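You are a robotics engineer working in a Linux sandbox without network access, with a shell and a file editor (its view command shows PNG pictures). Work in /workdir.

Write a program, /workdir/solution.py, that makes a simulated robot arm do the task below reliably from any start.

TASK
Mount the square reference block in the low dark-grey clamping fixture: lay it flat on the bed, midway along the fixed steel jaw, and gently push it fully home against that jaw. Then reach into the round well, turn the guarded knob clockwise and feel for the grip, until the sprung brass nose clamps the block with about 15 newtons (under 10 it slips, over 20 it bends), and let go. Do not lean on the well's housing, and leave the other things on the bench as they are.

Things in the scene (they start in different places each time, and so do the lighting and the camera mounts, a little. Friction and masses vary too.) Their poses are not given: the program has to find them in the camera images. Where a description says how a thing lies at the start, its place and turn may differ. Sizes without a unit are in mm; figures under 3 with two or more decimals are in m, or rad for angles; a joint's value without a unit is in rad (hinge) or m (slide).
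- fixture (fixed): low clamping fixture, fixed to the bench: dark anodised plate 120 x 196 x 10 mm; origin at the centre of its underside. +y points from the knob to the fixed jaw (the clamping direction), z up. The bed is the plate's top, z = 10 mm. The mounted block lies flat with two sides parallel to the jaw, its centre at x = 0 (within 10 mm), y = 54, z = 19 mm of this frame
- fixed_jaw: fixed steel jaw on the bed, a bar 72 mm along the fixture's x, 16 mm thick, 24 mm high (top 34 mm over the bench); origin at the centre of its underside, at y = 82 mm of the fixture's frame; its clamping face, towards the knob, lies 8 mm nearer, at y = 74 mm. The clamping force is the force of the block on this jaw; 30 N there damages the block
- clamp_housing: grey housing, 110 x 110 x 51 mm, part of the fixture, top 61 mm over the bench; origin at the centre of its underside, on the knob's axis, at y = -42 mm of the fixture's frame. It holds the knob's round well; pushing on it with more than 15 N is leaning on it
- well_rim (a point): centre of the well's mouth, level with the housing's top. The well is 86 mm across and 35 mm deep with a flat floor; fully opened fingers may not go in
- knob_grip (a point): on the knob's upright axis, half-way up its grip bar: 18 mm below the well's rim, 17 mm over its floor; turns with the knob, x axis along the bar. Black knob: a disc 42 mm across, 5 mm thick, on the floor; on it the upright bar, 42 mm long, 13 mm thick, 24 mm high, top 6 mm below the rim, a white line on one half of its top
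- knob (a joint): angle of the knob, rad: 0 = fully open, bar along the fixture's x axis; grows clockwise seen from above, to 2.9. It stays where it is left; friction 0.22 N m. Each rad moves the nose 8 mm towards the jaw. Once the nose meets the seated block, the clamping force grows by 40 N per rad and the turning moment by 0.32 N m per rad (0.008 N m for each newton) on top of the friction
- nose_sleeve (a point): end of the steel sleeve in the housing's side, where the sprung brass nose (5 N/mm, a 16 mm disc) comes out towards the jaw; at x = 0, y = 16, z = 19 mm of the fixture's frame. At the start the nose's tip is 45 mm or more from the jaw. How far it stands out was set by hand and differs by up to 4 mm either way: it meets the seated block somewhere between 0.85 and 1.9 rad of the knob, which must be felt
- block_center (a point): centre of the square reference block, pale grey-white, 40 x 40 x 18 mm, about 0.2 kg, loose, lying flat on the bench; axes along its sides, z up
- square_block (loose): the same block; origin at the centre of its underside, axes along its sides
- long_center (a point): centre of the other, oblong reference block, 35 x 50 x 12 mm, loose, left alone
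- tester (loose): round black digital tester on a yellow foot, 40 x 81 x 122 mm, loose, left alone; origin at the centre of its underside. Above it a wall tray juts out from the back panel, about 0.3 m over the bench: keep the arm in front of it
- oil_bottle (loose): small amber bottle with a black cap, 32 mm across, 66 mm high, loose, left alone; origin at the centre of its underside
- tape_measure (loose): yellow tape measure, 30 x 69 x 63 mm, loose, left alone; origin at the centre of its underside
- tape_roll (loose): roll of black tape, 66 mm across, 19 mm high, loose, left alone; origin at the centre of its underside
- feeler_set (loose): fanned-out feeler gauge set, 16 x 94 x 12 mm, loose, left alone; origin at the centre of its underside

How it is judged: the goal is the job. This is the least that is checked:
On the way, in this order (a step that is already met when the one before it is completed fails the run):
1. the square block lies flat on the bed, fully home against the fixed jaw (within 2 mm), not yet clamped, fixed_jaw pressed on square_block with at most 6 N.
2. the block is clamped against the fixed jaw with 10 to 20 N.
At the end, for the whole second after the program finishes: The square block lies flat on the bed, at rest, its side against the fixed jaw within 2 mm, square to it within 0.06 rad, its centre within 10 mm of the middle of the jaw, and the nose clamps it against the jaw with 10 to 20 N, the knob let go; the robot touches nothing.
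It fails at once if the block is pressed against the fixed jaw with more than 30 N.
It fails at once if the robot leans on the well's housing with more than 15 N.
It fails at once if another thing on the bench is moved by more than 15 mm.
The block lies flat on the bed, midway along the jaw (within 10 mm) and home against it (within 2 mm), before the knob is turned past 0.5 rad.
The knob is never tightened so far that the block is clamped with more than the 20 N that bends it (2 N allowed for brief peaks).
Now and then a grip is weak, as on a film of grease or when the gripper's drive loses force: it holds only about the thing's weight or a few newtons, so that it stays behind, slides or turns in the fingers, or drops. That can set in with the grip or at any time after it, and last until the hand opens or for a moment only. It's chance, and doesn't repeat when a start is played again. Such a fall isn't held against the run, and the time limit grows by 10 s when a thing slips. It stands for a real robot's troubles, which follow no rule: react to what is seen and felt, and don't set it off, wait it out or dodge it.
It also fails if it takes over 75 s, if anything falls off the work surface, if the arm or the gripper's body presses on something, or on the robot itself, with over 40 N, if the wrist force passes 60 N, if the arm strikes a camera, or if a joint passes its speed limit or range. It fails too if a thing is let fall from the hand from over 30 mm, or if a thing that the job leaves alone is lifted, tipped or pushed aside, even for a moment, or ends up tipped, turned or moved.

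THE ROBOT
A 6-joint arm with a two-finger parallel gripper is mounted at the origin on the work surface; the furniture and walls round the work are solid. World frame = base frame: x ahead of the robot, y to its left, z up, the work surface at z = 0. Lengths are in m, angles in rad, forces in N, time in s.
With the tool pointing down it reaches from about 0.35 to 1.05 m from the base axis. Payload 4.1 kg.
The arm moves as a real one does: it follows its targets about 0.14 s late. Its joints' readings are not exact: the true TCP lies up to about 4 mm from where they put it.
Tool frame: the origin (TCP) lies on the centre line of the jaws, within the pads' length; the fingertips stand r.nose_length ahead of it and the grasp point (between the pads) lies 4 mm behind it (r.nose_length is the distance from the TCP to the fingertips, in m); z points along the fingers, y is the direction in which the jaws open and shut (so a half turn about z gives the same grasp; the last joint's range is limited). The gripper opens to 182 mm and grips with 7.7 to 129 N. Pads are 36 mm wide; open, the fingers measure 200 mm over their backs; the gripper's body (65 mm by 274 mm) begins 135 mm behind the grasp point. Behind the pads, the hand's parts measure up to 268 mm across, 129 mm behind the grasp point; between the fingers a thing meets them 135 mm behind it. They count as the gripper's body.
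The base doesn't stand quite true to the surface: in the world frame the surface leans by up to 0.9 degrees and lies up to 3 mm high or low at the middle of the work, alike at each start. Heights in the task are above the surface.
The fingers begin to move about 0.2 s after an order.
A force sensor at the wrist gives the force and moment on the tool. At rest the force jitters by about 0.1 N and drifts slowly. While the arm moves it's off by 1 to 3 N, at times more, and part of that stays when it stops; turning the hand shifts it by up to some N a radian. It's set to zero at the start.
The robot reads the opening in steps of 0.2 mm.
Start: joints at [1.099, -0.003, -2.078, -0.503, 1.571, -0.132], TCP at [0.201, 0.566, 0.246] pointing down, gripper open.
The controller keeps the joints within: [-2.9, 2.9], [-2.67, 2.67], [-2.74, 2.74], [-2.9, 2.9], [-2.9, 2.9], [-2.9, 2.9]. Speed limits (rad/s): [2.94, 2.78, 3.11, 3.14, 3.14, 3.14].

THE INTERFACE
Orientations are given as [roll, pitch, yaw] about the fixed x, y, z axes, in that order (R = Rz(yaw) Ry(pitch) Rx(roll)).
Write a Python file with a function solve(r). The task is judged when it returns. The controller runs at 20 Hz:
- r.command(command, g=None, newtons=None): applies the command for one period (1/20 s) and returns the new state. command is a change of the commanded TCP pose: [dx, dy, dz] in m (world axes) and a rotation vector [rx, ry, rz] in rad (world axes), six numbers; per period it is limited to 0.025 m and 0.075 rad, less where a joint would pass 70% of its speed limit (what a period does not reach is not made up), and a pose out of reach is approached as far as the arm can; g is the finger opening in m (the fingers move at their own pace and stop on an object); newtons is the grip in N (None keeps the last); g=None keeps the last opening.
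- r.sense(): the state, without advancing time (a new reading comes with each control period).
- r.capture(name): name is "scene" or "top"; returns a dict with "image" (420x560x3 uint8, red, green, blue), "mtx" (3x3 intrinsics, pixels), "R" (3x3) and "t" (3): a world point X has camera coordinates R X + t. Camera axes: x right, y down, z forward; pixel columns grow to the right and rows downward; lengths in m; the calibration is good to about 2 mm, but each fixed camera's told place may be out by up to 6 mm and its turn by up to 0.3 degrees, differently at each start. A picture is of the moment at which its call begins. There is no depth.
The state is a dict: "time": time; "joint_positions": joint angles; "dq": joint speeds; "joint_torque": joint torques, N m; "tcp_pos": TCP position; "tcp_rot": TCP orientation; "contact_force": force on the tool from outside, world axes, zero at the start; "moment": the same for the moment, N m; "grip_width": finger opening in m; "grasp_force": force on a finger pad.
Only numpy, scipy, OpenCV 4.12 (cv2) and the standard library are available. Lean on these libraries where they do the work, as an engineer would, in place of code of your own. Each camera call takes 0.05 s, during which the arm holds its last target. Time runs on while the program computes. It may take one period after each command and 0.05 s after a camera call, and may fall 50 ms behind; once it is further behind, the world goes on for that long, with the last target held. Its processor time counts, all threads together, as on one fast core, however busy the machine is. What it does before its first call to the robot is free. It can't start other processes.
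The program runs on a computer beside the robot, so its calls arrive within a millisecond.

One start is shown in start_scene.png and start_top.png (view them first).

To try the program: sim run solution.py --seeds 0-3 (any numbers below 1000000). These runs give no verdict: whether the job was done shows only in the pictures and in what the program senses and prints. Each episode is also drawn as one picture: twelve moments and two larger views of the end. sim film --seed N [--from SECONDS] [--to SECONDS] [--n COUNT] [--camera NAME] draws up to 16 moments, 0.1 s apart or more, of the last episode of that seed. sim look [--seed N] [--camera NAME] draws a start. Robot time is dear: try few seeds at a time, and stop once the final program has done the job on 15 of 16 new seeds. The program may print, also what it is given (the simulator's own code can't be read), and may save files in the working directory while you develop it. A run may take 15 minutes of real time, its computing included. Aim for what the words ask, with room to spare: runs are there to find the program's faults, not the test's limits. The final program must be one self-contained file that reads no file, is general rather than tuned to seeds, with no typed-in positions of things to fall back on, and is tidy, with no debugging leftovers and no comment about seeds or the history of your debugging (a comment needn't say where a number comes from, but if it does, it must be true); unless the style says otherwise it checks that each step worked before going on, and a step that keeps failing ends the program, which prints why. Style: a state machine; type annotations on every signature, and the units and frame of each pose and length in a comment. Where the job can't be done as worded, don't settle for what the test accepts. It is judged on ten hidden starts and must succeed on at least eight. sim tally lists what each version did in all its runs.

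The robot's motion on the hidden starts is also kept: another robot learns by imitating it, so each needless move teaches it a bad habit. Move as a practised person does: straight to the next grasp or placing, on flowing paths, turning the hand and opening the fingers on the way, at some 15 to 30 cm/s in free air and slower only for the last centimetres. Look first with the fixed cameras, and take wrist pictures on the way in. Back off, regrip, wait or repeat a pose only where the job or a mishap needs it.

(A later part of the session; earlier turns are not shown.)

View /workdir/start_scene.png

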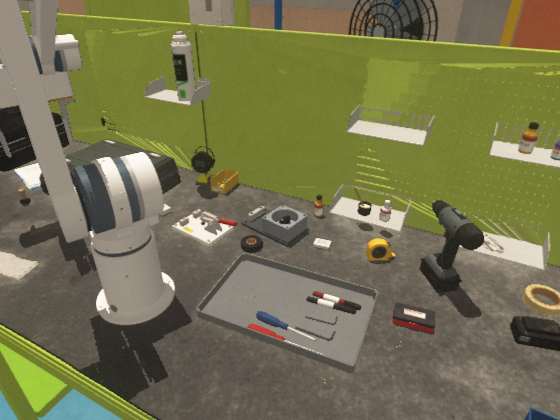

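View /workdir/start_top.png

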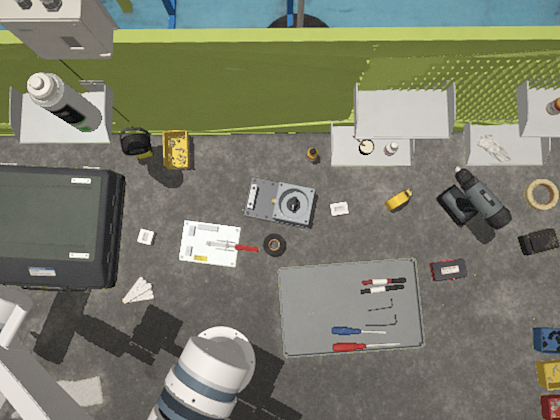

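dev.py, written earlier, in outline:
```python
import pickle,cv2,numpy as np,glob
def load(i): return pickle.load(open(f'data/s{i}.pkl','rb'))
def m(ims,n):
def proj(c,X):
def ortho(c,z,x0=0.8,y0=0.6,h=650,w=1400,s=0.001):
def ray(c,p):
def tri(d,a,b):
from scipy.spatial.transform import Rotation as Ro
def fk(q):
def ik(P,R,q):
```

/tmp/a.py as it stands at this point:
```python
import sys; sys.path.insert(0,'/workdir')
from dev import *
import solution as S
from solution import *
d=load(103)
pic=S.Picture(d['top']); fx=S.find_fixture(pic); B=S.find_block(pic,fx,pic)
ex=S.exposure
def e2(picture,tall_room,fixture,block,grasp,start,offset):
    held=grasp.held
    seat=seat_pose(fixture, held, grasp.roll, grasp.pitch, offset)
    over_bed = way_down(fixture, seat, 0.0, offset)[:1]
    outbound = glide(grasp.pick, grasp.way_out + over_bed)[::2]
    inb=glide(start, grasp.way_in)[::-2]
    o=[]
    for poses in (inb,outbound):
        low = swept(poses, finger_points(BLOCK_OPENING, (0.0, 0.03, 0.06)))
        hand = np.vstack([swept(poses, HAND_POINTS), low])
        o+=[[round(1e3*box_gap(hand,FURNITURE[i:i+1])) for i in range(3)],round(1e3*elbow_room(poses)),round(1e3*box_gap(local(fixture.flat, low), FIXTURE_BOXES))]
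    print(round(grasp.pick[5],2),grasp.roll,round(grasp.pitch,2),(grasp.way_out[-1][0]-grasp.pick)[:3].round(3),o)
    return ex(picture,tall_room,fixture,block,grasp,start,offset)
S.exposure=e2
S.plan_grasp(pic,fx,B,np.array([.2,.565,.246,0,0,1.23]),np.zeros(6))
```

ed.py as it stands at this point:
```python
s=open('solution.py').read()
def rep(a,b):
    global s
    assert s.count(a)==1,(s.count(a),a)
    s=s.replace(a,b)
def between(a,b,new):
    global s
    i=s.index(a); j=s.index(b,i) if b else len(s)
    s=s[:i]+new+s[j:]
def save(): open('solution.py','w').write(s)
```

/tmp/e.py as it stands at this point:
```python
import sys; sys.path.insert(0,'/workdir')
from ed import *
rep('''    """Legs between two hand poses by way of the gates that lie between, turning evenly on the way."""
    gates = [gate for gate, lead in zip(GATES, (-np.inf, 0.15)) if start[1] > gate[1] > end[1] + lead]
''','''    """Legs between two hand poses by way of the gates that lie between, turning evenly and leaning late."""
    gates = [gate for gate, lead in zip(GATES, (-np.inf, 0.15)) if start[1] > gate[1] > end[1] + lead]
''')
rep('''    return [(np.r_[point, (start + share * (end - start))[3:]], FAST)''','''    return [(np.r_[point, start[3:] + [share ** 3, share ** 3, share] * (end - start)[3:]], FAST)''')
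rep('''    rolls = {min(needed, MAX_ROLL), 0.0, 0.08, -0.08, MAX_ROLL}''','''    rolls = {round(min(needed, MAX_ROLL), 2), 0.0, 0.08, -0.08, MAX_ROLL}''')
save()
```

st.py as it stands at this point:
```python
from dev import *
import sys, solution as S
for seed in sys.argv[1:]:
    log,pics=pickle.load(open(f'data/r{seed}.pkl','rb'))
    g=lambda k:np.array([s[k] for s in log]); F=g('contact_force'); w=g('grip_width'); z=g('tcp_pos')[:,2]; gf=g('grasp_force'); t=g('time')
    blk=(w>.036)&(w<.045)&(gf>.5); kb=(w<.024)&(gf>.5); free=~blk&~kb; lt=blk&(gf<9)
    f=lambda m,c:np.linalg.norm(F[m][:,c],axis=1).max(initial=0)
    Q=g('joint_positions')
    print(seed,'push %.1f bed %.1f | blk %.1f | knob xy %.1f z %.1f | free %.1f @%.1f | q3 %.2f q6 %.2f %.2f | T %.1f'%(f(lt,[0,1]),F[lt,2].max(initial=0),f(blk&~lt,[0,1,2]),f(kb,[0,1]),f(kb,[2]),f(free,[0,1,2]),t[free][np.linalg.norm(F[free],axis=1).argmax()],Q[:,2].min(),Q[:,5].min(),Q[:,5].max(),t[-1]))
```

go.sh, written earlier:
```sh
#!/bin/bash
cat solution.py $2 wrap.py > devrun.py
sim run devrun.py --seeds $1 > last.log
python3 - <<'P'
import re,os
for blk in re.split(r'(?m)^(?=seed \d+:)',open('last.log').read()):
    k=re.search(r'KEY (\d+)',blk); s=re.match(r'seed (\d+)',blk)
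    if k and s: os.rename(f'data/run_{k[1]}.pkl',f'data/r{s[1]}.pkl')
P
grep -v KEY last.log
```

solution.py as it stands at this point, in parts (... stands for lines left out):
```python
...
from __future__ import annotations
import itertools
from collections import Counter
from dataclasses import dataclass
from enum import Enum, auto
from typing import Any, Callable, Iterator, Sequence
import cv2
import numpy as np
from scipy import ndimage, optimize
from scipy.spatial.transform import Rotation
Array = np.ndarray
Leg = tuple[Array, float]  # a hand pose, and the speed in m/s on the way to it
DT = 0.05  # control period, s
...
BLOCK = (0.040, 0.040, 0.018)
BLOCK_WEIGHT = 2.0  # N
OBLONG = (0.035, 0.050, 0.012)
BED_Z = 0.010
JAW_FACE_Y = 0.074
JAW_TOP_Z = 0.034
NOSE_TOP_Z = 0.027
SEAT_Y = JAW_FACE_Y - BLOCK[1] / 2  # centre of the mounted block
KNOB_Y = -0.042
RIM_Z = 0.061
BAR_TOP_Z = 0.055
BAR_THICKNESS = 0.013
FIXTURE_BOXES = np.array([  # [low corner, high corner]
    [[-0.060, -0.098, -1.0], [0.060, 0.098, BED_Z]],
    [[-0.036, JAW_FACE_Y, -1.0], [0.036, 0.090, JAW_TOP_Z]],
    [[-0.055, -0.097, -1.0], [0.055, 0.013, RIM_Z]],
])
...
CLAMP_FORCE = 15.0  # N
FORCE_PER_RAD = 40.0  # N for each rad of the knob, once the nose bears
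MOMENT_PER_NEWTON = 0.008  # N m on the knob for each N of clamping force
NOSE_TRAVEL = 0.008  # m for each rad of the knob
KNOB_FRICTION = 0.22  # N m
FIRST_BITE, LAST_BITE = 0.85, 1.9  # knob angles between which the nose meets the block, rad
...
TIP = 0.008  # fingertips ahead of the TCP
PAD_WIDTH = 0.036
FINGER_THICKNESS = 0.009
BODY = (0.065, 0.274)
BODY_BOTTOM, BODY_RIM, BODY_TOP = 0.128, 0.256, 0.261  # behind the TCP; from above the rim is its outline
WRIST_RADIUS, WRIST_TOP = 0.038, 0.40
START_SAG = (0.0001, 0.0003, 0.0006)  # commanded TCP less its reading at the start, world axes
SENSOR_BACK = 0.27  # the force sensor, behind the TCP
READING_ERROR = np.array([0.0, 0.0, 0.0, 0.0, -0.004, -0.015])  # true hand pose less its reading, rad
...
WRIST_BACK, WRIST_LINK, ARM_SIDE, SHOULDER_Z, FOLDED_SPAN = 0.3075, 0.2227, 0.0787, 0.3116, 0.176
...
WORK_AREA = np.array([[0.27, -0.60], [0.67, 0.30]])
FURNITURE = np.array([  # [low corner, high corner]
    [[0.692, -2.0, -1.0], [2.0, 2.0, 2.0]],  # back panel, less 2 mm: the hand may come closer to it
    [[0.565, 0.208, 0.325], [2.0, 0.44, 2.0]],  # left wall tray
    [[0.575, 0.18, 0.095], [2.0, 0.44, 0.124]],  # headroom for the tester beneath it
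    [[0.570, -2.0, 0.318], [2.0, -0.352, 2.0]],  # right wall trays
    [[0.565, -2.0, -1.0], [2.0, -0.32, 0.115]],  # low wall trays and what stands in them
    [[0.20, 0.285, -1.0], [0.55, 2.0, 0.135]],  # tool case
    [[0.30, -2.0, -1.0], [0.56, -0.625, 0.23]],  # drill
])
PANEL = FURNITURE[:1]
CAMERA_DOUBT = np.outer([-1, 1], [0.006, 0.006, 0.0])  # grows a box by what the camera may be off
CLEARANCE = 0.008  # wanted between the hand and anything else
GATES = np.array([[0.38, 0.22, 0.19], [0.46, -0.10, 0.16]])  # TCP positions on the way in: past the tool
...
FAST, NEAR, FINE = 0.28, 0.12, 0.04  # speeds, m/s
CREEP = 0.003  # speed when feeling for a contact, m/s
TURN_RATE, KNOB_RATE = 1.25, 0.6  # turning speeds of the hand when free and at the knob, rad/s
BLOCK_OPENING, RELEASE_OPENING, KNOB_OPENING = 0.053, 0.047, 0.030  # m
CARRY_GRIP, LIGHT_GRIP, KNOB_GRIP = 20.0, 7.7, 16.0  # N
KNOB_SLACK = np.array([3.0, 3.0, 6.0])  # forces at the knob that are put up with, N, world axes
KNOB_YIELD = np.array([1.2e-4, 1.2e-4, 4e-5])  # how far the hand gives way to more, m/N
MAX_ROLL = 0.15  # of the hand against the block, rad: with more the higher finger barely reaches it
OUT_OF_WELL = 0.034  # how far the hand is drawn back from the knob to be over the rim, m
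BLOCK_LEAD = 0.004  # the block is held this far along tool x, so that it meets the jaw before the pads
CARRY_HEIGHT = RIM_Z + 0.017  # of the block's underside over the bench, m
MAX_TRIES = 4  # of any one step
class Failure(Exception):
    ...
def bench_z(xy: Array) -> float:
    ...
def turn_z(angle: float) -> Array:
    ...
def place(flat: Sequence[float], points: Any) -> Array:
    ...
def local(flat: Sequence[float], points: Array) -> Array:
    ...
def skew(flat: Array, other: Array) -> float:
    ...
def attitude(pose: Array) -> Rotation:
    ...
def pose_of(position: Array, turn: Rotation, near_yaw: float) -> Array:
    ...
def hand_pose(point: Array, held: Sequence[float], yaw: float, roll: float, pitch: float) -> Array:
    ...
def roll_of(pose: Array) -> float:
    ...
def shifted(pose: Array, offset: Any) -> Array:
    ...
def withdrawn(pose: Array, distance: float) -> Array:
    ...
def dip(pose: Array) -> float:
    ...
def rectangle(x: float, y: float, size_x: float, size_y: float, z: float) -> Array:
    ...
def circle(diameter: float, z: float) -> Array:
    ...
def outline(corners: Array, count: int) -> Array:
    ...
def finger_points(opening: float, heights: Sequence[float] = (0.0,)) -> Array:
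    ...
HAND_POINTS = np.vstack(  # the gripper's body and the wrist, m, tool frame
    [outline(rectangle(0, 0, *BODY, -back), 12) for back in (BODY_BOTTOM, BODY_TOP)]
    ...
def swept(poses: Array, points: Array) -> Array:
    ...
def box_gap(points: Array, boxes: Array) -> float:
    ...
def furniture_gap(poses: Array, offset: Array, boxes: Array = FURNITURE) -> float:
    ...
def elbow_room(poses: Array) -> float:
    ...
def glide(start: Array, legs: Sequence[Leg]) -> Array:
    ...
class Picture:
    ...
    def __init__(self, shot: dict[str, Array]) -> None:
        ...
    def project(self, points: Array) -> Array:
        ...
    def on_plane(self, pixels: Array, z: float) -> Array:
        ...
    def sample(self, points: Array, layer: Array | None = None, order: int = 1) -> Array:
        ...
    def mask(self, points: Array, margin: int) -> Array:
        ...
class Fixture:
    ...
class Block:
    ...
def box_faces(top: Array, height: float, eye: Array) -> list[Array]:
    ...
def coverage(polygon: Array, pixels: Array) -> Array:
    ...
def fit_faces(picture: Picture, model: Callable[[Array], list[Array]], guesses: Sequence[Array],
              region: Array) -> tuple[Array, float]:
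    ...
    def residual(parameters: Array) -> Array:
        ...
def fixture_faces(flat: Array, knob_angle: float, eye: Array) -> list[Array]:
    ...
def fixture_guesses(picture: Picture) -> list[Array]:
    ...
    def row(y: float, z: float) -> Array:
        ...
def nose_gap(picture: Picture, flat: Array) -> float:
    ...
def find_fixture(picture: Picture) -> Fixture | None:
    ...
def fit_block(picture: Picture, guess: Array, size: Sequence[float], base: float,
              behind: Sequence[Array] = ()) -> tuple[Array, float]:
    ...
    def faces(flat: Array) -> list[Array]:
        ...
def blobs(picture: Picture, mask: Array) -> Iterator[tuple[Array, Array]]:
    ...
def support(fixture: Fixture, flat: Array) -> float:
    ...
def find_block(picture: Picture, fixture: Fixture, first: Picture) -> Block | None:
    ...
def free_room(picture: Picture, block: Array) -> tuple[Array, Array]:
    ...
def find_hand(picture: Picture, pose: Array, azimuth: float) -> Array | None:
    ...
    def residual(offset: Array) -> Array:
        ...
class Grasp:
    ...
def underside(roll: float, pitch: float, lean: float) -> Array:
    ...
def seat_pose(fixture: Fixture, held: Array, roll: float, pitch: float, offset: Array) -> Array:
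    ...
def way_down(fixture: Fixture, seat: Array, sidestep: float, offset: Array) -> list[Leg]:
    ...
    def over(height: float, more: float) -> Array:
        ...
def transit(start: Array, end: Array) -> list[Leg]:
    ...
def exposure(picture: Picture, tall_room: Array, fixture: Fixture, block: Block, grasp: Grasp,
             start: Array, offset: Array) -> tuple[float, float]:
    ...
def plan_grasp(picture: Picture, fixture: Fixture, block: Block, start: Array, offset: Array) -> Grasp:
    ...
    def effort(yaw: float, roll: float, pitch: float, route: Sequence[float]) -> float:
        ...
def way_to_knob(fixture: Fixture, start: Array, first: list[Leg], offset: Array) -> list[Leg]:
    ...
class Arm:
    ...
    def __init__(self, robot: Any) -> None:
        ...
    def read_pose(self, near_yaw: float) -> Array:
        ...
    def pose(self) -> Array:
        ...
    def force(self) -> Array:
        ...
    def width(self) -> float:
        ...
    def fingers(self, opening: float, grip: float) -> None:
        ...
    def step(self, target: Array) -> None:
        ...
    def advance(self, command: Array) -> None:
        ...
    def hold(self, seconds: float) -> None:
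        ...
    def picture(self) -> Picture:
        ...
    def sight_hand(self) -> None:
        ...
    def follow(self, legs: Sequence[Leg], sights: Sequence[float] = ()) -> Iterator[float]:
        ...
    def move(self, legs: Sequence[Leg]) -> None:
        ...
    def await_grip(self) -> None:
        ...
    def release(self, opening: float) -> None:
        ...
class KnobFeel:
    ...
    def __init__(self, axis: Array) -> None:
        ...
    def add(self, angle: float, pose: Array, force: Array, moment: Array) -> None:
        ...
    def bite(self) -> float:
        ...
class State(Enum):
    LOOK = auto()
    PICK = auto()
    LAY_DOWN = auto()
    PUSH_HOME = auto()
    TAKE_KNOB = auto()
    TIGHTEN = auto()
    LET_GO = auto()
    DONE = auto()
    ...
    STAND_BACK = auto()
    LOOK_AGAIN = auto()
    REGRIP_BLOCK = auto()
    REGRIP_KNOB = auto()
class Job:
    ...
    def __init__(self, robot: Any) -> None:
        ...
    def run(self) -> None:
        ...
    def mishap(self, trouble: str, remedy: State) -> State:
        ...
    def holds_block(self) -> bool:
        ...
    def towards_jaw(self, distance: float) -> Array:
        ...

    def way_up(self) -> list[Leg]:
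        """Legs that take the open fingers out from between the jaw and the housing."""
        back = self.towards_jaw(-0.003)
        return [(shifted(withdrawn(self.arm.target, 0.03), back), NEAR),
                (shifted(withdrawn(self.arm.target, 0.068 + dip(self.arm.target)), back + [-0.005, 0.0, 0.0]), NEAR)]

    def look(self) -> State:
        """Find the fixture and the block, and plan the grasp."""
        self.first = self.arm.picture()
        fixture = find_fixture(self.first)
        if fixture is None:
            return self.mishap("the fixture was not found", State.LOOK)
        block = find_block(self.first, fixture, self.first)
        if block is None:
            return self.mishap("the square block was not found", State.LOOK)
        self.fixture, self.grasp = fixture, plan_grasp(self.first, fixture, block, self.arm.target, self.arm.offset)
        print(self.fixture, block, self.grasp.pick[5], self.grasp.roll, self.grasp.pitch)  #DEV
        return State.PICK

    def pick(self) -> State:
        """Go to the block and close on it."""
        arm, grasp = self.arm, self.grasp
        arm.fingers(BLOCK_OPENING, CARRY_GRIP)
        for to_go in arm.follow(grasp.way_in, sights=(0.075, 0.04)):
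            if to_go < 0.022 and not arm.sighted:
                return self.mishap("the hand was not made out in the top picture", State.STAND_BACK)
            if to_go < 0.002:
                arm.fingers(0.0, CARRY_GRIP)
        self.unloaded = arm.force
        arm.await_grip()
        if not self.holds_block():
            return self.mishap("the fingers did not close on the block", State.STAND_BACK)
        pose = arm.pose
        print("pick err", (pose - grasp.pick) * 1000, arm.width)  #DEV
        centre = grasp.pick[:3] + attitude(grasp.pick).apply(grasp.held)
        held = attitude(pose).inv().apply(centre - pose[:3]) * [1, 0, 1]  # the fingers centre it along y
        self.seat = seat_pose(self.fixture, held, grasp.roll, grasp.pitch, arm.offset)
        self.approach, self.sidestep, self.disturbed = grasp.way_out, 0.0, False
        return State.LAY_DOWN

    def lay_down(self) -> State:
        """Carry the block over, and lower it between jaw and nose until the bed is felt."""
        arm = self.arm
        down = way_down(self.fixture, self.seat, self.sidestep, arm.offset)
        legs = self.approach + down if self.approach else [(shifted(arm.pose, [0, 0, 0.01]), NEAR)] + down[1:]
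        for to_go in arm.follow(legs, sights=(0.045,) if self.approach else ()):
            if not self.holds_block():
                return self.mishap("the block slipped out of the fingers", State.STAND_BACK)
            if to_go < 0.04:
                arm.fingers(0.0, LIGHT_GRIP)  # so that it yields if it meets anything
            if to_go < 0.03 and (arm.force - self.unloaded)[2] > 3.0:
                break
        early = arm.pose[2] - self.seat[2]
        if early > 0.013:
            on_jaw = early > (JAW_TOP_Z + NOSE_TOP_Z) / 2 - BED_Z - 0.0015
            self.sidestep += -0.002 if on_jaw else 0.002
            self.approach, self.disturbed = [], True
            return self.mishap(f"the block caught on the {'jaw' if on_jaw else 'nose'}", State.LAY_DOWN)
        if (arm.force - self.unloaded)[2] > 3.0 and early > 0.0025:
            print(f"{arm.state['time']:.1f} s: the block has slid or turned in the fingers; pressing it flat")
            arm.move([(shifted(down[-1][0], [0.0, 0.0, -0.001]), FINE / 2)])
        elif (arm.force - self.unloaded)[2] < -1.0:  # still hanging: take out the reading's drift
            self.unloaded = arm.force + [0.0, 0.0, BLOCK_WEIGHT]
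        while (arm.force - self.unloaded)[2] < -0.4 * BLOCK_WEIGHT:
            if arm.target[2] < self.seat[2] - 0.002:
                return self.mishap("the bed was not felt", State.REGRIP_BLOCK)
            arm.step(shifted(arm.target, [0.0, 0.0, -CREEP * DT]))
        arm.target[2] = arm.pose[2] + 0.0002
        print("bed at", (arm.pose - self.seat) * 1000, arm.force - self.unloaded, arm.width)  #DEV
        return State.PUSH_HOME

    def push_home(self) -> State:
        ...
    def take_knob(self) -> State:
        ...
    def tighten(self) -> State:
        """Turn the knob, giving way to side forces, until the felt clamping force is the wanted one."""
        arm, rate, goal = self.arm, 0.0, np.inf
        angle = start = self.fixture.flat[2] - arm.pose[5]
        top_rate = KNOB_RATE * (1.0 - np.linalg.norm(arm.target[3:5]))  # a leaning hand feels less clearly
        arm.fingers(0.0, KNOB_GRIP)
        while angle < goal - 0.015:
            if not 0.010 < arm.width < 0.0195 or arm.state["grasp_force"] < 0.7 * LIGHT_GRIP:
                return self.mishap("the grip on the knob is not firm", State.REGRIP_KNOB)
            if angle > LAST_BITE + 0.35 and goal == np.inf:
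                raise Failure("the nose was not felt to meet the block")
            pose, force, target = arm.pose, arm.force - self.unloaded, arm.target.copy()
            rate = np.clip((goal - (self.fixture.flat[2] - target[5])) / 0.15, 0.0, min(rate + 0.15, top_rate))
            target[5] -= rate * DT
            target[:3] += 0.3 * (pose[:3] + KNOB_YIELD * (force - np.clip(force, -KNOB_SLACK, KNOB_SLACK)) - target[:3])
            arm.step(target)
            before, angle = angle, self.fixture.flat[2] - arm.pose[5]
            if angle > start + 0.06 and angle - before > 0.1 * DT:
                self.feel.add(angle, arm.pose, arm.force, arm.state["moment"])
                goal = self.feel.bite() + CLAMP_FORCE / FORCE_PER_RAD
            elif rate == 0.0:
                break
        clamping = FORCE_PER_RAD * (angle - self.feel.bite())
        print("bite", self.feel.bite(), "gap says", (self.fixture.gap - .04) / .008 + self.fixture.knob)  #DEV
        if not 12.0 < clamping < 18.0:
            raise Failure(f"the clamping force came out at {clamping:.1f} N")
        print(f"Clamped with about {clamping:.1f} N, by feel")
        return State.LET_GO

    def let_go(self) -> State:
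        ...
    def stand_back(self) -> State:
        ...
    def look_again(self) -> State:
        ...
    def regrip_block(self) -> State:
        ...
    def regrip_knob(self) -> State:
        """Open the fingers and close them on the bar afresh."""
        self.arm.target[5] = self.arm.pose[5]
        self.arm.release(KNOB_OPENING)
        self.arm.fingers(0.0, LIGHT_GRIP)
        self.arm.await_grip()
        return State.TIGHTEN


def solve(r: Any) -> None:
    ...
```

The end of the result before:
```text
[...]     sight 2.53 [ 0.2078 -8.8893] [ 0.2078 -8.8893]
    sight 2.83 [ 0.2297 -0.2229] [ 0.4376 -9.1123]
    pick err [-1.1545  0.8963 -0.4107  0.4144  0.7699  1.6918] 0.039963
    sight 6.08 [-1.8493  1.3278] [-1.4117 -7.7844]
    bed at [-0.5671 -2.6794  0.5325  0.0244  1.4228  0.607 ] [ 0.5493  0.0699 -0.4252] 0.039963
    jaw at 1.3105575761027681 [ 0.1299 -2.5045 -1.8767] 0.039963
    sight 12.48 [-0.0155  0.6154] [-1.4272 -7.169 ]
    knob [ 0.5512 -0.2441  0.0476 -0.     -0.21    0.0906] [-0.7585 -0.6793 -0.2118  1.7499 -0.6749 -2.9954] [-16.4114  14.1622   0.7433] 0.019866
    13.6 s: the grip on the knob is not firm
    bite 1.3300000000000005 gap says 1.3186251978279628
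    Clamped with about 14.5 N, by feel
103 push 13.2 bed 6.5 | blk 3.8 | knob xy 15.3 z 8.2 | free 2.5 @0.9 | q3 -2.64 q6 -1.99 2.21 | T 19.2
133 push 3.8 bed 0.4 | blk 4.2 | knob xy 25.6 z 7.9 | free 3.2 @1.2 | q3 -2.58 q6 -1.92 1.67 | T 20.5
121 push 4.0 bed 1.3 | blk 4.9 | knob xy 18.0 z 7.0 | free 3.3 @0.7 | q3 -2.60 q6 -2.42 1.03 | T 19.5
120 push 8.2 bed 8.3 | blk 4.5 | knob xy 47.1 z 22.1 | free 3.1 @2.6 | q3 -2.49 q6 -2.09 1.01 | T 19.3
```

```bash
cd /workdir && export OMP_NUM_THREADS=1 OPENBLAS_NUM_THREADS=1 && cat pl.py; python3 pl.py 120 11.5 17.5 w; cp pics/z.png pics/z1.png; cat > /tmp/a.py <<'E'
import sys; sys.path.insert(0,'/workdir')
from dev import *
import solution as S
d=load(120); pic=S.Picture(d['top']); fx=S.find_fixture(pic)
p=pic.project(S.place(fx.flat,[0,0,.03])).astype(int); k=10; r=48
c=cv2.resize(d['top']['image'][p[1]-r:p[1]+r,p[0]-r:p[0]+r,::-1],None,fx=k,fy=k,interpolation=cv2.INTER_CUBIC); o=c.copy()
for f in S.fixture_faces(fx.flat,fx.knob,pic.eye):
    cv2.polylines(c,[((pic.project(f)-p+r+.5)*k).astype(np.int32)],True,(0,0,255),1)
cv2.imwrite('pics/z.png',np.hstack([o,c]))
E
python3 /tmp/a.py
```

View /workdir/pics/z1.png

View /workdir/pics/z.png

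```text
from dev import *
import sys, solution as S
log,pics=pickle.load(open(f'data/r{sys.argv[1]}.pkl','rb')); a,b=float(sys.argv[2]),float(sys.argv[3])
L=[s for s in log if a<=s['time']<=b]; t=[s['time'] for s in L]
g=lambda k:np.array([s[k] for s in L])
P=g('tcp_pos'); T=g('target'); R=Ro.from_euler('xyz',g('tcp_rot')); z=R.apply([0,0,1])
v=np.linalg.norm(np.gradient(P,t,axis=0),axis=1)
plot([('speed',v),('pos-target mm',(P-T[:,:3]).clip(-.008,.008)*1e3),('pos rel end mm',(P-P[-1]).clip(-.03,.03)*1e3),('F',g('contact_force')),('Mtool, Mz',np.c_[-(z*g('moment')).sum(1),g('moment')[:,2]]),('width',g('grip_width').clip(0,g('grip_width').min()+(.006 if len(sys.argv)>4 else 1))*1e3),('grasp',g('grasp_force'))],t,H=190,W=1500,fn='pics/z.png')
```

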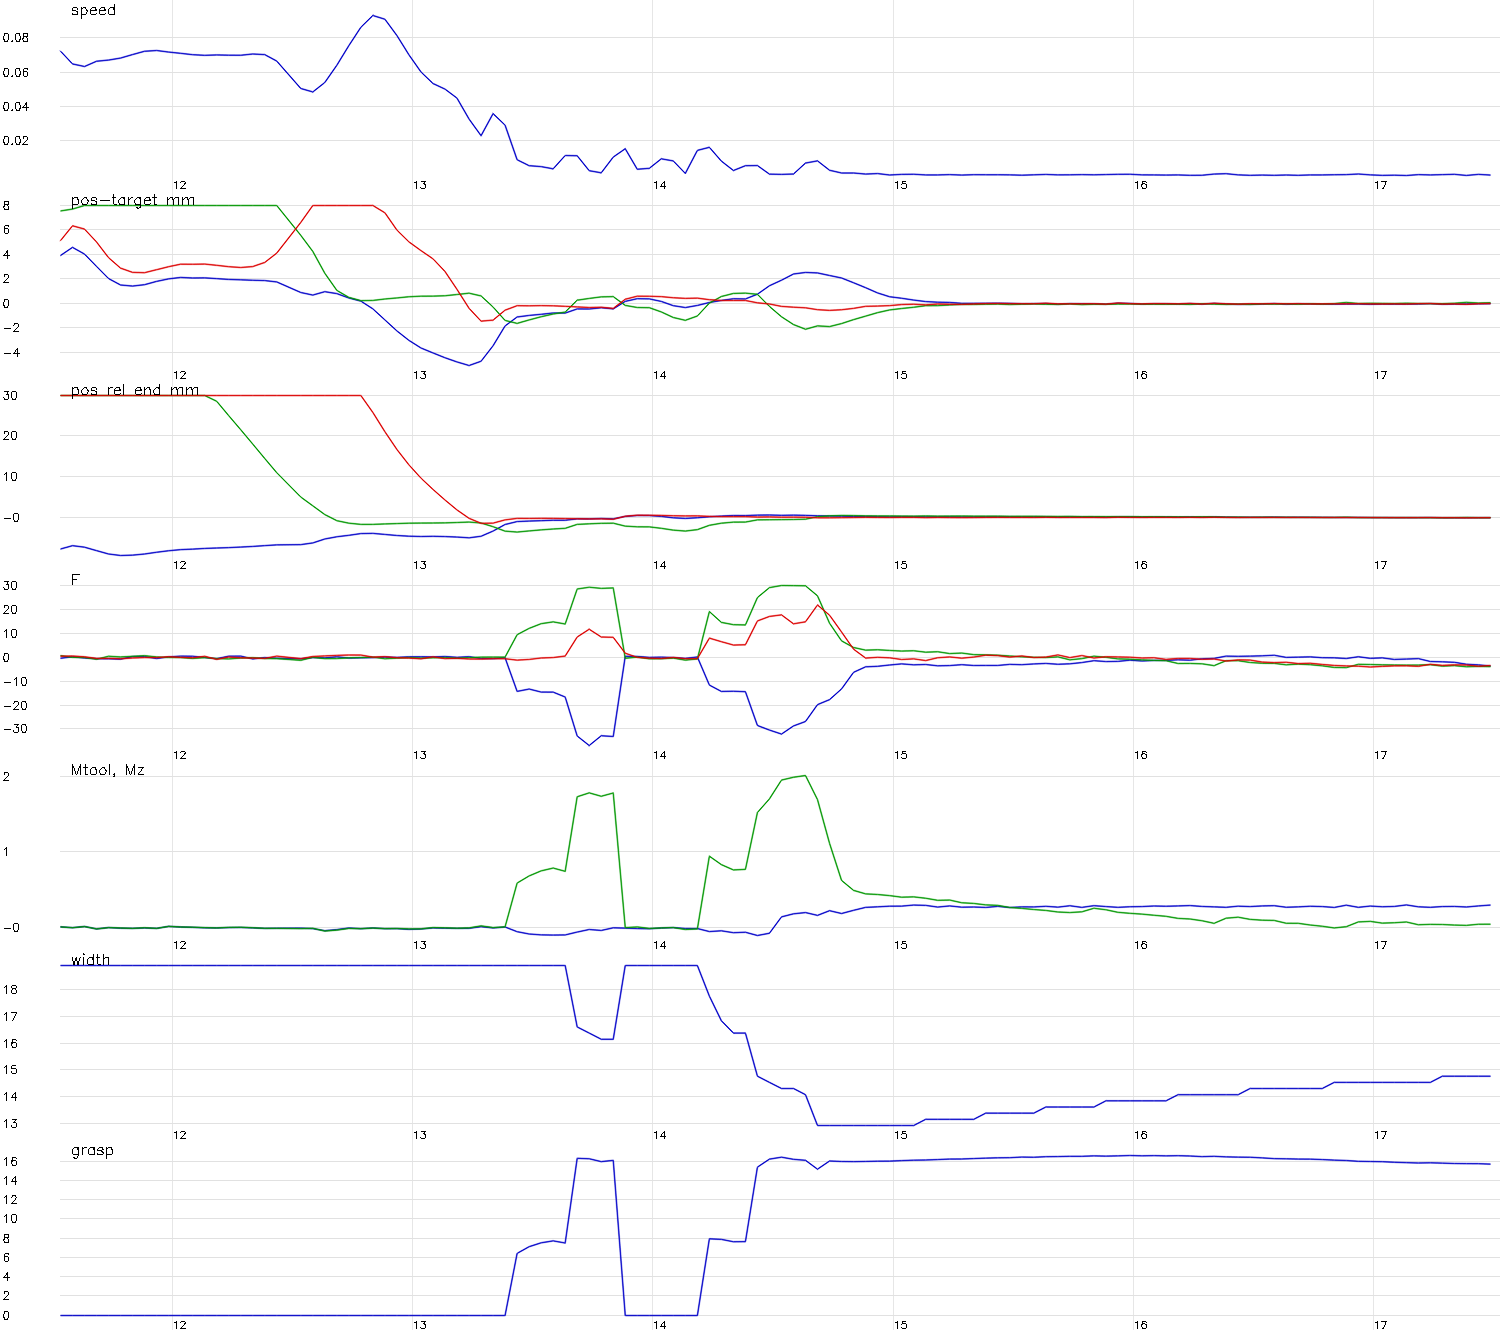

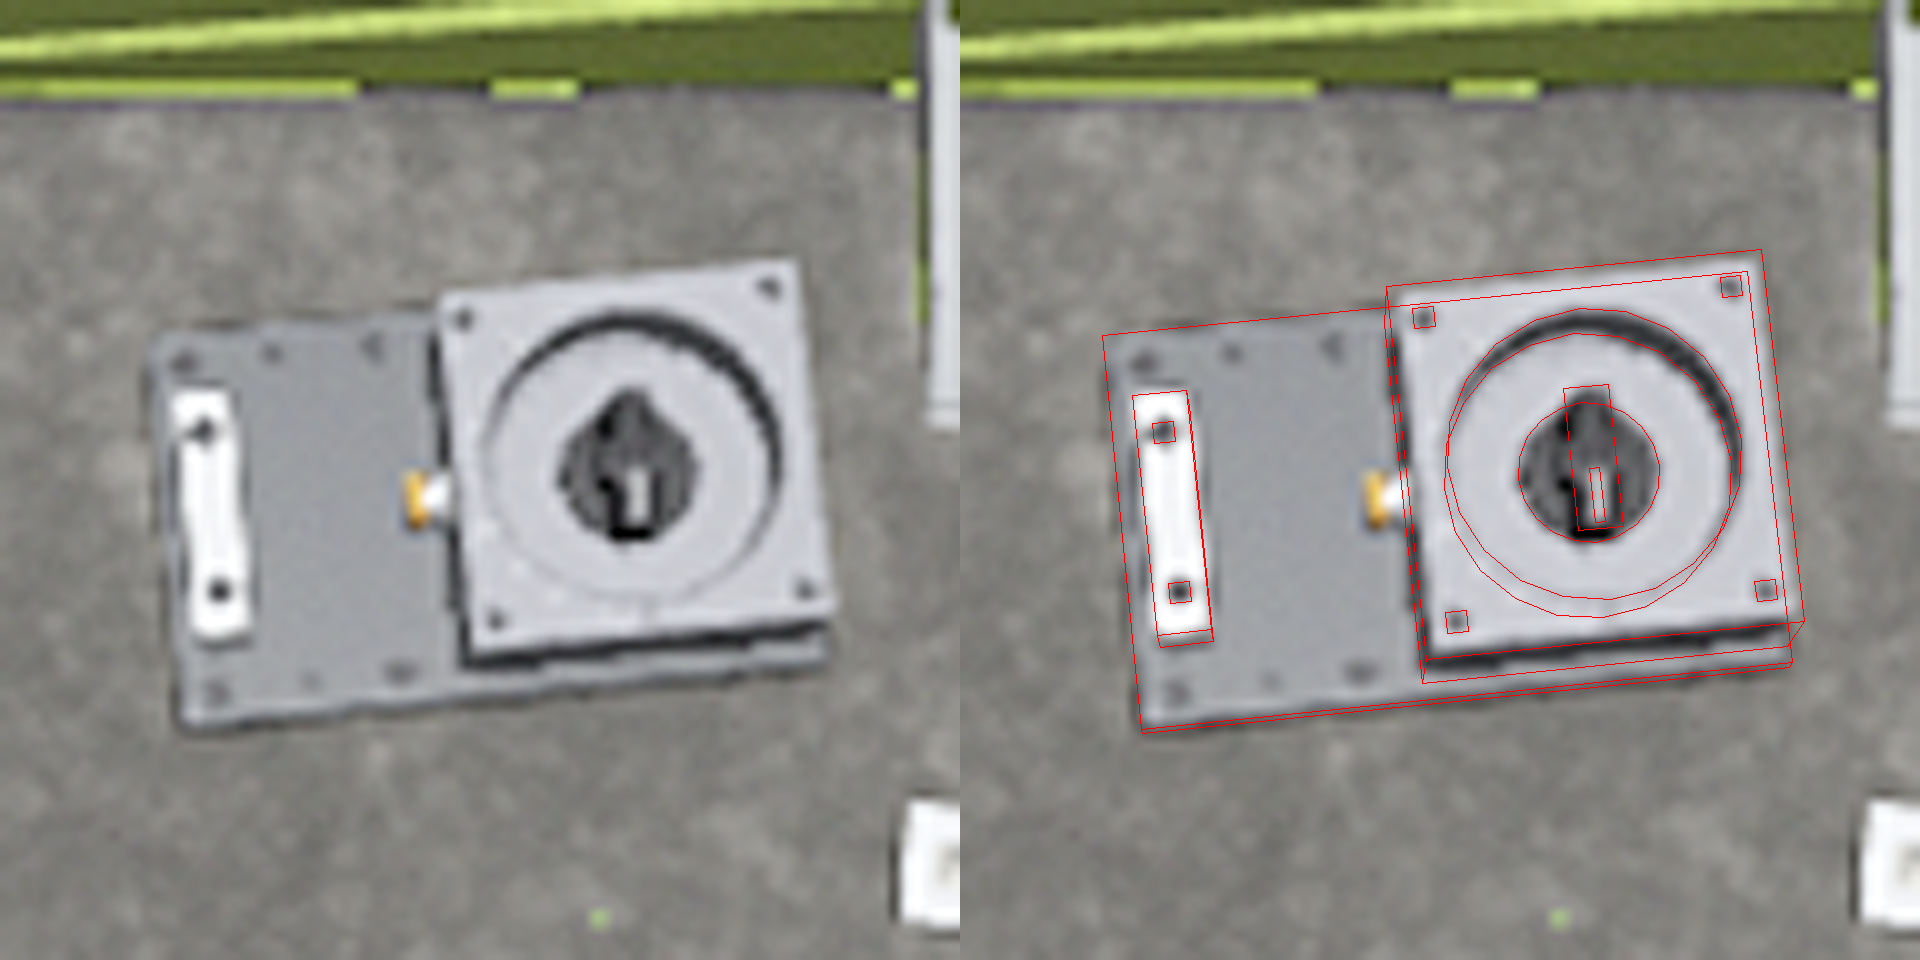

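```bash
cd /workdir && export OMP_NUM_THREADS=1 OPENBLAS_NUM_THREADS=1 && python3 pl.py 103 9.6 12.0 w; cp pics/z.png pics/z1.png; cat > /tmp/a.py <<'E'
import sys; sys.path.insert(0,'/workdir')
from dev import *
import solution as S
log,pics=pickle.load(open(f'data/r{sys.argv[1]}.pkl','rb'))
first=S.Picture(pics[0]['top']); fx=S.find_fixture(first)
o=[]
for P in pics[-3:-1]:
    pic=S.Picture(P['top']); p=pic.project(S.place(fx.flat,[0,0.04,.03])).astype(int); k=10; r=40
    o.append(cv2.resize(P['top']['image'][p[1]-r:p[1]+r,p[0]-r:p[0]+r,::-1],None,fx=k,fy=k,interpolation=cv2.INTER_CUBIC))
cv2.imwrite('pics/z.png',np.hstack(o))
E
python3 /tmp/a.py 103
```

View /workdir/pics/z1.png

View /workdir/pics/z.png

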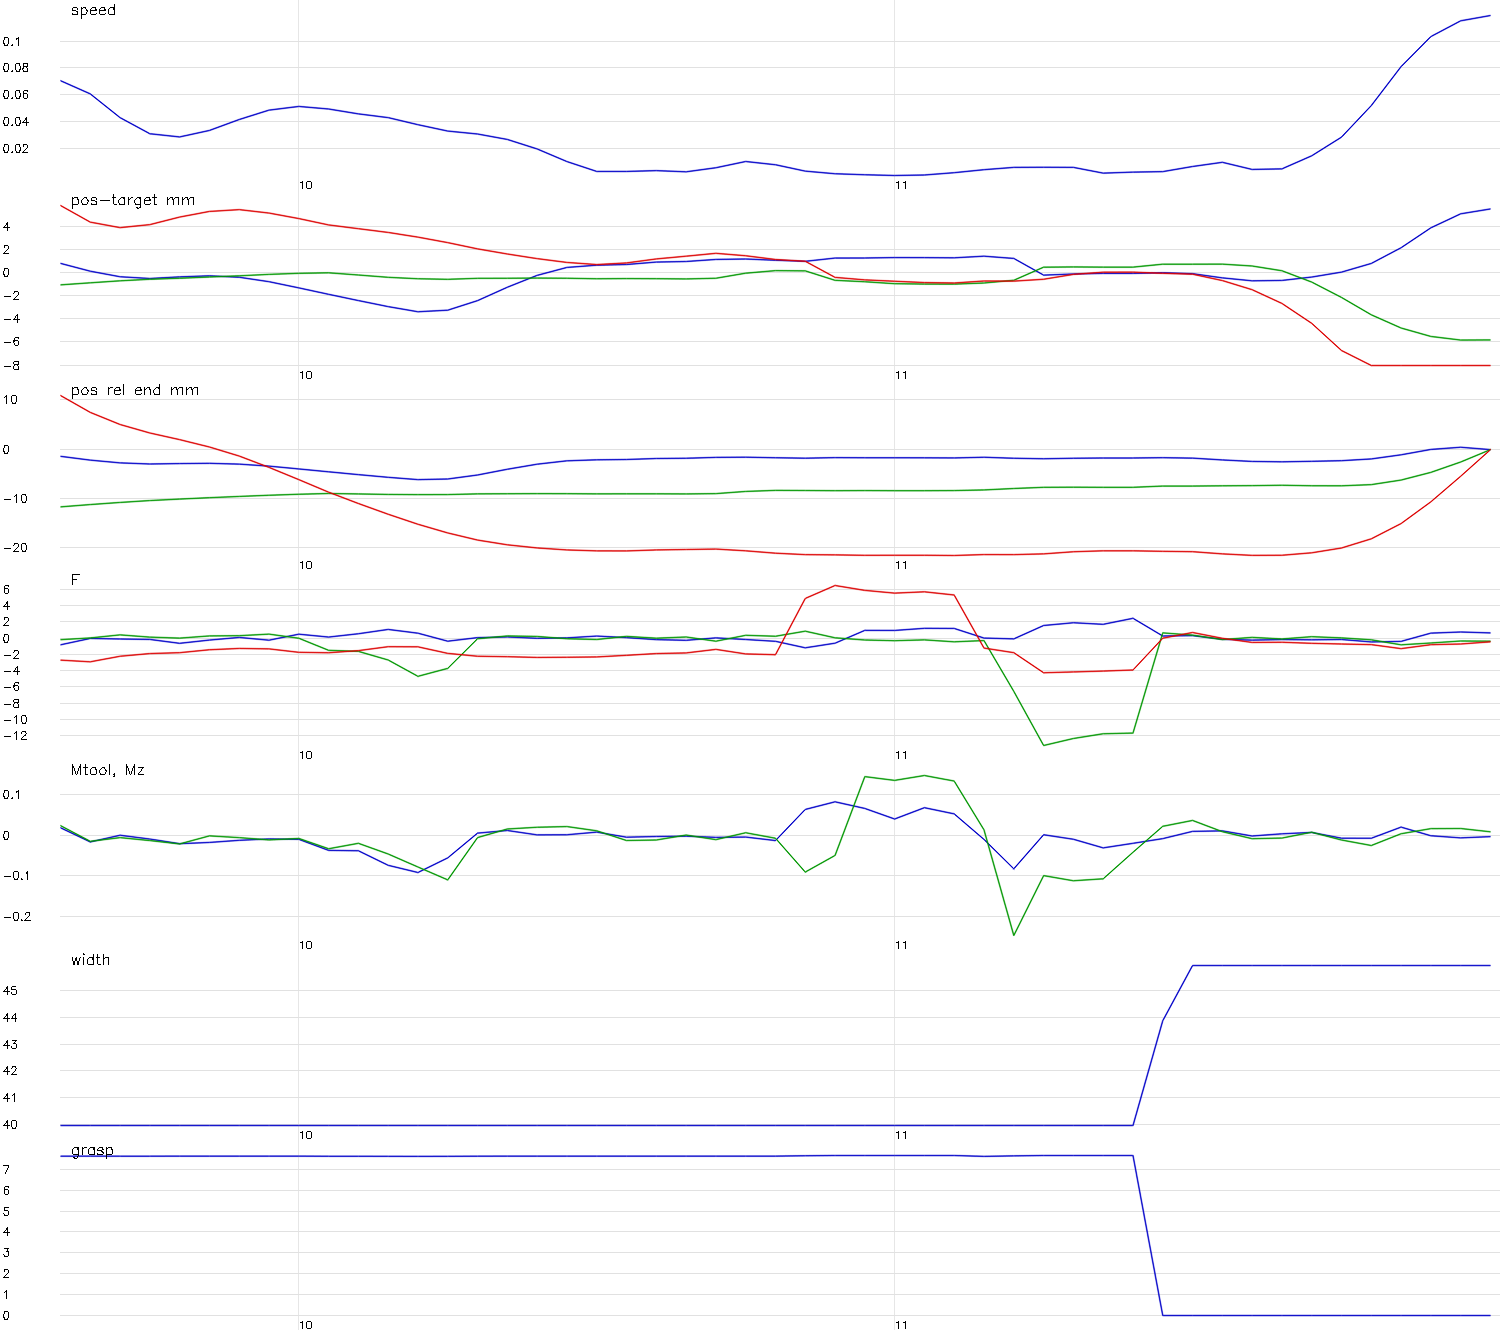

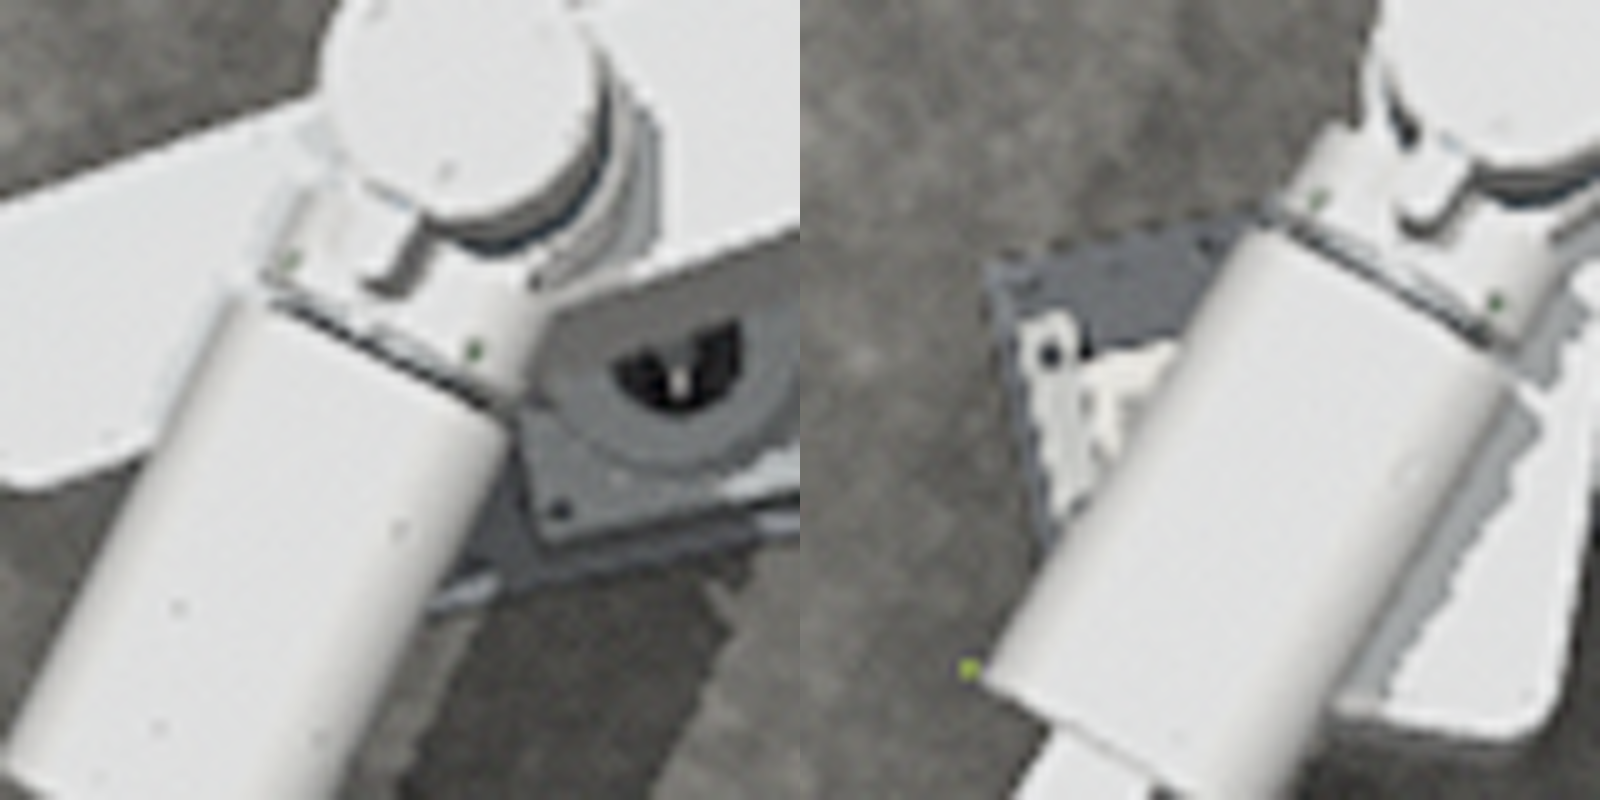

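```bash
cd /workdir && export OMP_NUM_THREADS=1 OPENBLAS_NUM_THREADS=1 && cat > /tmp/e.py <<'E'
import sys; sys.path.insert(0,'/workdir')
from ed import *
rep('''    def look(self) -> State:''','''    def giving_way(self) -> Array:
        """The hand's target, seen frame, moved so as to ease the force between the fingers and the knob."""
        arm = self.arm
        force = arm.force - self.unloaded
        excess = force - np.clip(force, -KNOB_SLACK, KNOB_SLACK)
        return shifted(arm.target, 0.3 * (arm.pose[:3] + KNOB_YIELD * excess - arm.target[:3]))

    def close_on_bar(self) -> None:
        """Close the fingers lightly, and give way until both of them bear on the knob's bar."""
        arm = self.arm
        arm.fingers(0.0, LIGHT_GRIP)
        arm.await_grip()
        for _ in range(30):
            if abs((arm.force - self.unloaded) @ attitude(arm.target).apply([0, 1, 0])) < 1.4 * LIGHT_GRIP:
                break
            arm.step(self.giving_way())

    def look(self) -> State:''')
rep('''        self.unloaded = arm.force
        arm.await_grip()
        print("knob"''','''        self.unloaded = arm.force
        self.close_on_bar()
        print("knob"''')
rep('''            pose, force, target = arm.pose, arm.force - self.unloaded, arm.target.copy()
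''','''            target = self.giving_way()
''')
rep('''            target[:3] += 0.3 * (pose[:3] + KNOB_YIELD * (force - np.clip(force, -KNOB_SLACK, KNOB_SLACK)) - target[:3])
''','')
rep('''        self.arm.fingers(0.0, LIGHT_GRIP)
        self.arm.await_grip()
        return State.TIGHTEN''','''        self.close_on_bar()
        return State.TIGHTEN''')
save()
E
python3 /tmp/e.py; ./go.sh 120,115,139,113 | grep -v -e drawn -e '^....[A-Z_]*.[0-9.]*$' -e printed; python3 st.py 120 115 139 113
```

```text
seed 120: ran (21.61 s, 0.41 s of it while the program computed)
  peaks (forces smoothed over 0.04 s; joint_speed as a share of its limit): {'wrist_N': 40.64, 'joint_speed': 0.39}
    Fixture(flat=array([ 0.5475, -0.2023,  0.0961]), knob=0.005483366162862047, gap=0.05050513465332081) Block(flat=array([0.4621, 0.2198, 0.7513]), base=0.0) 0.7513165748211783 0.0 0.0
    sight 2.56 [ 0.1746 -8.8833] [ 0.1746 -8.8833]
    sight 2.86 [ 0.2806 -0.252 ] [ 0.4552 -9.1353]
    pick err [-1.1495  0.8973 -0.4081  0.4179  0.7631  1.6922] 0.039963
    sight 6.11 [-1.8851  1.3666] [-1.4298 -7.7687]
    bed at [-0.5762 -2.6718  0.5282  0.0098  1.4397  0.6245] [ 0.2985 -0.1176 -0.0176] 0.039963
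    jaw at 1.3673740417536382 [ 0.1759 -2.589  -2.1385] 0.039963
    sight 12.66 [0.0101 0.5841] [-1.4197 -7.1846]
    knob [ 0.5512 -0.2441  0.0476 -0.     -0.21    0.0906] [-1.098   0.7331 -0.336   1.9347 -1.4323 -2.3823] [-9.3776 14.477   1.3364] 0.016632
    bite 1.3350000000000004 gap says 1.3186251978279628
    Clamped with about 14.6 N, by feel
seed 115: ran (20.38 s, 0.38 s of it while the program computed)
  peaks (forces smoothed over 0.04 s; joint_speed as a share of its limit): {'wrist_N': 25.76, 'joint_speed': 0.37}
    Fixture(flat=array([ 0.5745, -0.1929,  0.1921]), knob=0.05285422100222925, gap=0.051604343618320406) Block(flat=array([ 0.4089, -0.2601,  3.3129]), base=0.0) 1.7420661418333943 0.15 0.0
    sight 3.98 [-3.1444 -2.2234] [-3.1444 -2.2234]
    sight 4.23 [-0.3816 -0.0074] [-3.5261 -2.2308]
    pick err [ 0.8948 -0.0349  0.1903  0.5158 -0.5709  0.924 ] 0.040656
    sight 6.78 [ 0.8276 -1.2537] [-2.6985 -3.4844]
    7.7 s: the block has slid or turned in the fingers; pressing it flat
    bed at [ 1.9861 -3.6358  1.94   -0.7343 -2.991   0.3223] [1.46   0.9712 8.7527] 0.040194
    jaw at 0.16567005124423292 [ 2.3173 -6.4818 -2.3654] 0.040425
    sight 12.48 [-0.5206  0.449 ] [-3.2191 -3.0355]
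    knob [ 0.5821 -0.2341  0.0475 -0.     -0.3     0.1393] [ 0.7818  1.8232  0.2574  2.4233 -1.658   2.3353] [-12.8716   6.4823   5.0965] 0.013629
    bite 1.4200000000000006 gap says 1.5033971732922797
    Clamped with about 14.5 N, by feel
seed 139: ran (22.31 s, 0.76 s of it while the program computed)
  peaks (forces smoothed over 0.04 s; joint_speed as a share of its limit): {'wrist_N': 19.79, 'joint_speed': 0.39}
    Fixture(flat=array([ 0.49  , -0.1486, -0.2531]), knob=0.24419267483596074, gap=0.05193563643059493) Block(flat=array([ 0.53  , -0.3902,  2.6012]), base=0.0) -0.5404072027895568 0.0 0.16
    sight 4.86 [ 2.0548 -6.0706] [ 2.0548 -6.0706]
    sight 5.16 [-0.1873 -0.1806] [ 1.8675 -6.2513]
    pick err [-0.2986  0.1445 -0.3421 -0.3113  0.6706 -0.0251] 0.039963
    sight 8.51 [1.2864 0.0811] [ 3.1538 -6.1702]
    bed at [-0.6249 -2.7743  0.2959  1.5016 -0.3395 -0.0806] [-0.0813 -0.505  -0.7693] 0.039963
    jaw at 0.39705502281574856 [-0.7438 -2.4011 -2.2696] 0.039963
    sight 13.81 [-0.3125  0.0009] [ 2.8414 -6.1693]
    knob [ 0.4795 -0.1892  0.0481 -0.     -0.     -0.4973] [ 0.0089  0.4968  0.1361  2.4968 -2.1196 -4.2317] [ 9.7715 12.3127 -1.4259] 0.013629
    bite 1.7100000000000009 gap says 1.7361472286603266
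    Clamped with about 14.6 N, by feel
seed 113: ran (20.27 s, 0.57 s of it while the program computed)
  peaks (forces smoothed over 0.04 s; joint_speed as a share of its limit): {'wrist_N': 17.67, 'joint_speed': 0.36}
    Fixture(flat=array([ 0.5282, -0.0945,  0.0672]), knob=0.10252243687984397, gap=0.05275977277966254) Block(flat=array([ 0.5181, -0.4105,  2.617 ]), base=0.0) -0.5246374015630719 0.0 0.0
    sight 4.77 [4.1803 0.2089] [4.1803 0.2089]
    sight 5.07 [-0.0962 -0.2893] [ 4.0841 -0.0804]
    pick err [ 0.908  -0.364   0.5411 -1.0249 -1.4364  0.3642] 0.039963
    sight 8.67 [ 2.3072 -0.477 ] [ 6.3913 -0.5574]
    bed at [-0.2594 -3.0295  0.1983  0.724   0.925  -0.0333] [-0.5533 -0.0032  0.2912] 0.039963
    jaw at -0.3689270747493405 [-0.0437 -2.1685 -2.0375] 0.039963
    sight 13.32 [-0.0442  0.0576] [ 6.3471 -0.4998]
    knob [ 0.531  -0.1364  0.0483 -0.     -0.     -0.0353] [-1.149  -0.7268 -0.2969 -0.1524  0.4869 -2.2063] [-0.2487  4.6473  1.3201] 0.014784
    bite 1.6100000000000008 gap says 1.6974940343376614
    Clamped with about 14.5 N, by feel
120 push 7.8 bed 8.3 | blk 4.3 | knob xy 37.6 z 27.7 | free 3.1 @0.8 | q3 -2.49 q6 -2.09 1.02 | T 20.2
115 push 9.5 bed 8.9 | blk 4.9 | knob xy 25.4 z 9.6 | free 3.1 @0.7 | q3 -2.62 q6 -2.58 1.02 | T 19.0
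139 push 4.1 bed 12.3 | blk 4.5 | knob xy 22.4 z 12.0 | free 3.0 @20.1 | q3 -2.56 q6 -1.80 1.80 | T 20.9
113 push 3.5 bed 4.3 | blk 4.8 | knob xy 15.2 z 8.9 | free 3.9 @0.9 | q3 -2.54 q6 -1.90 1.50 | T 18.9
```

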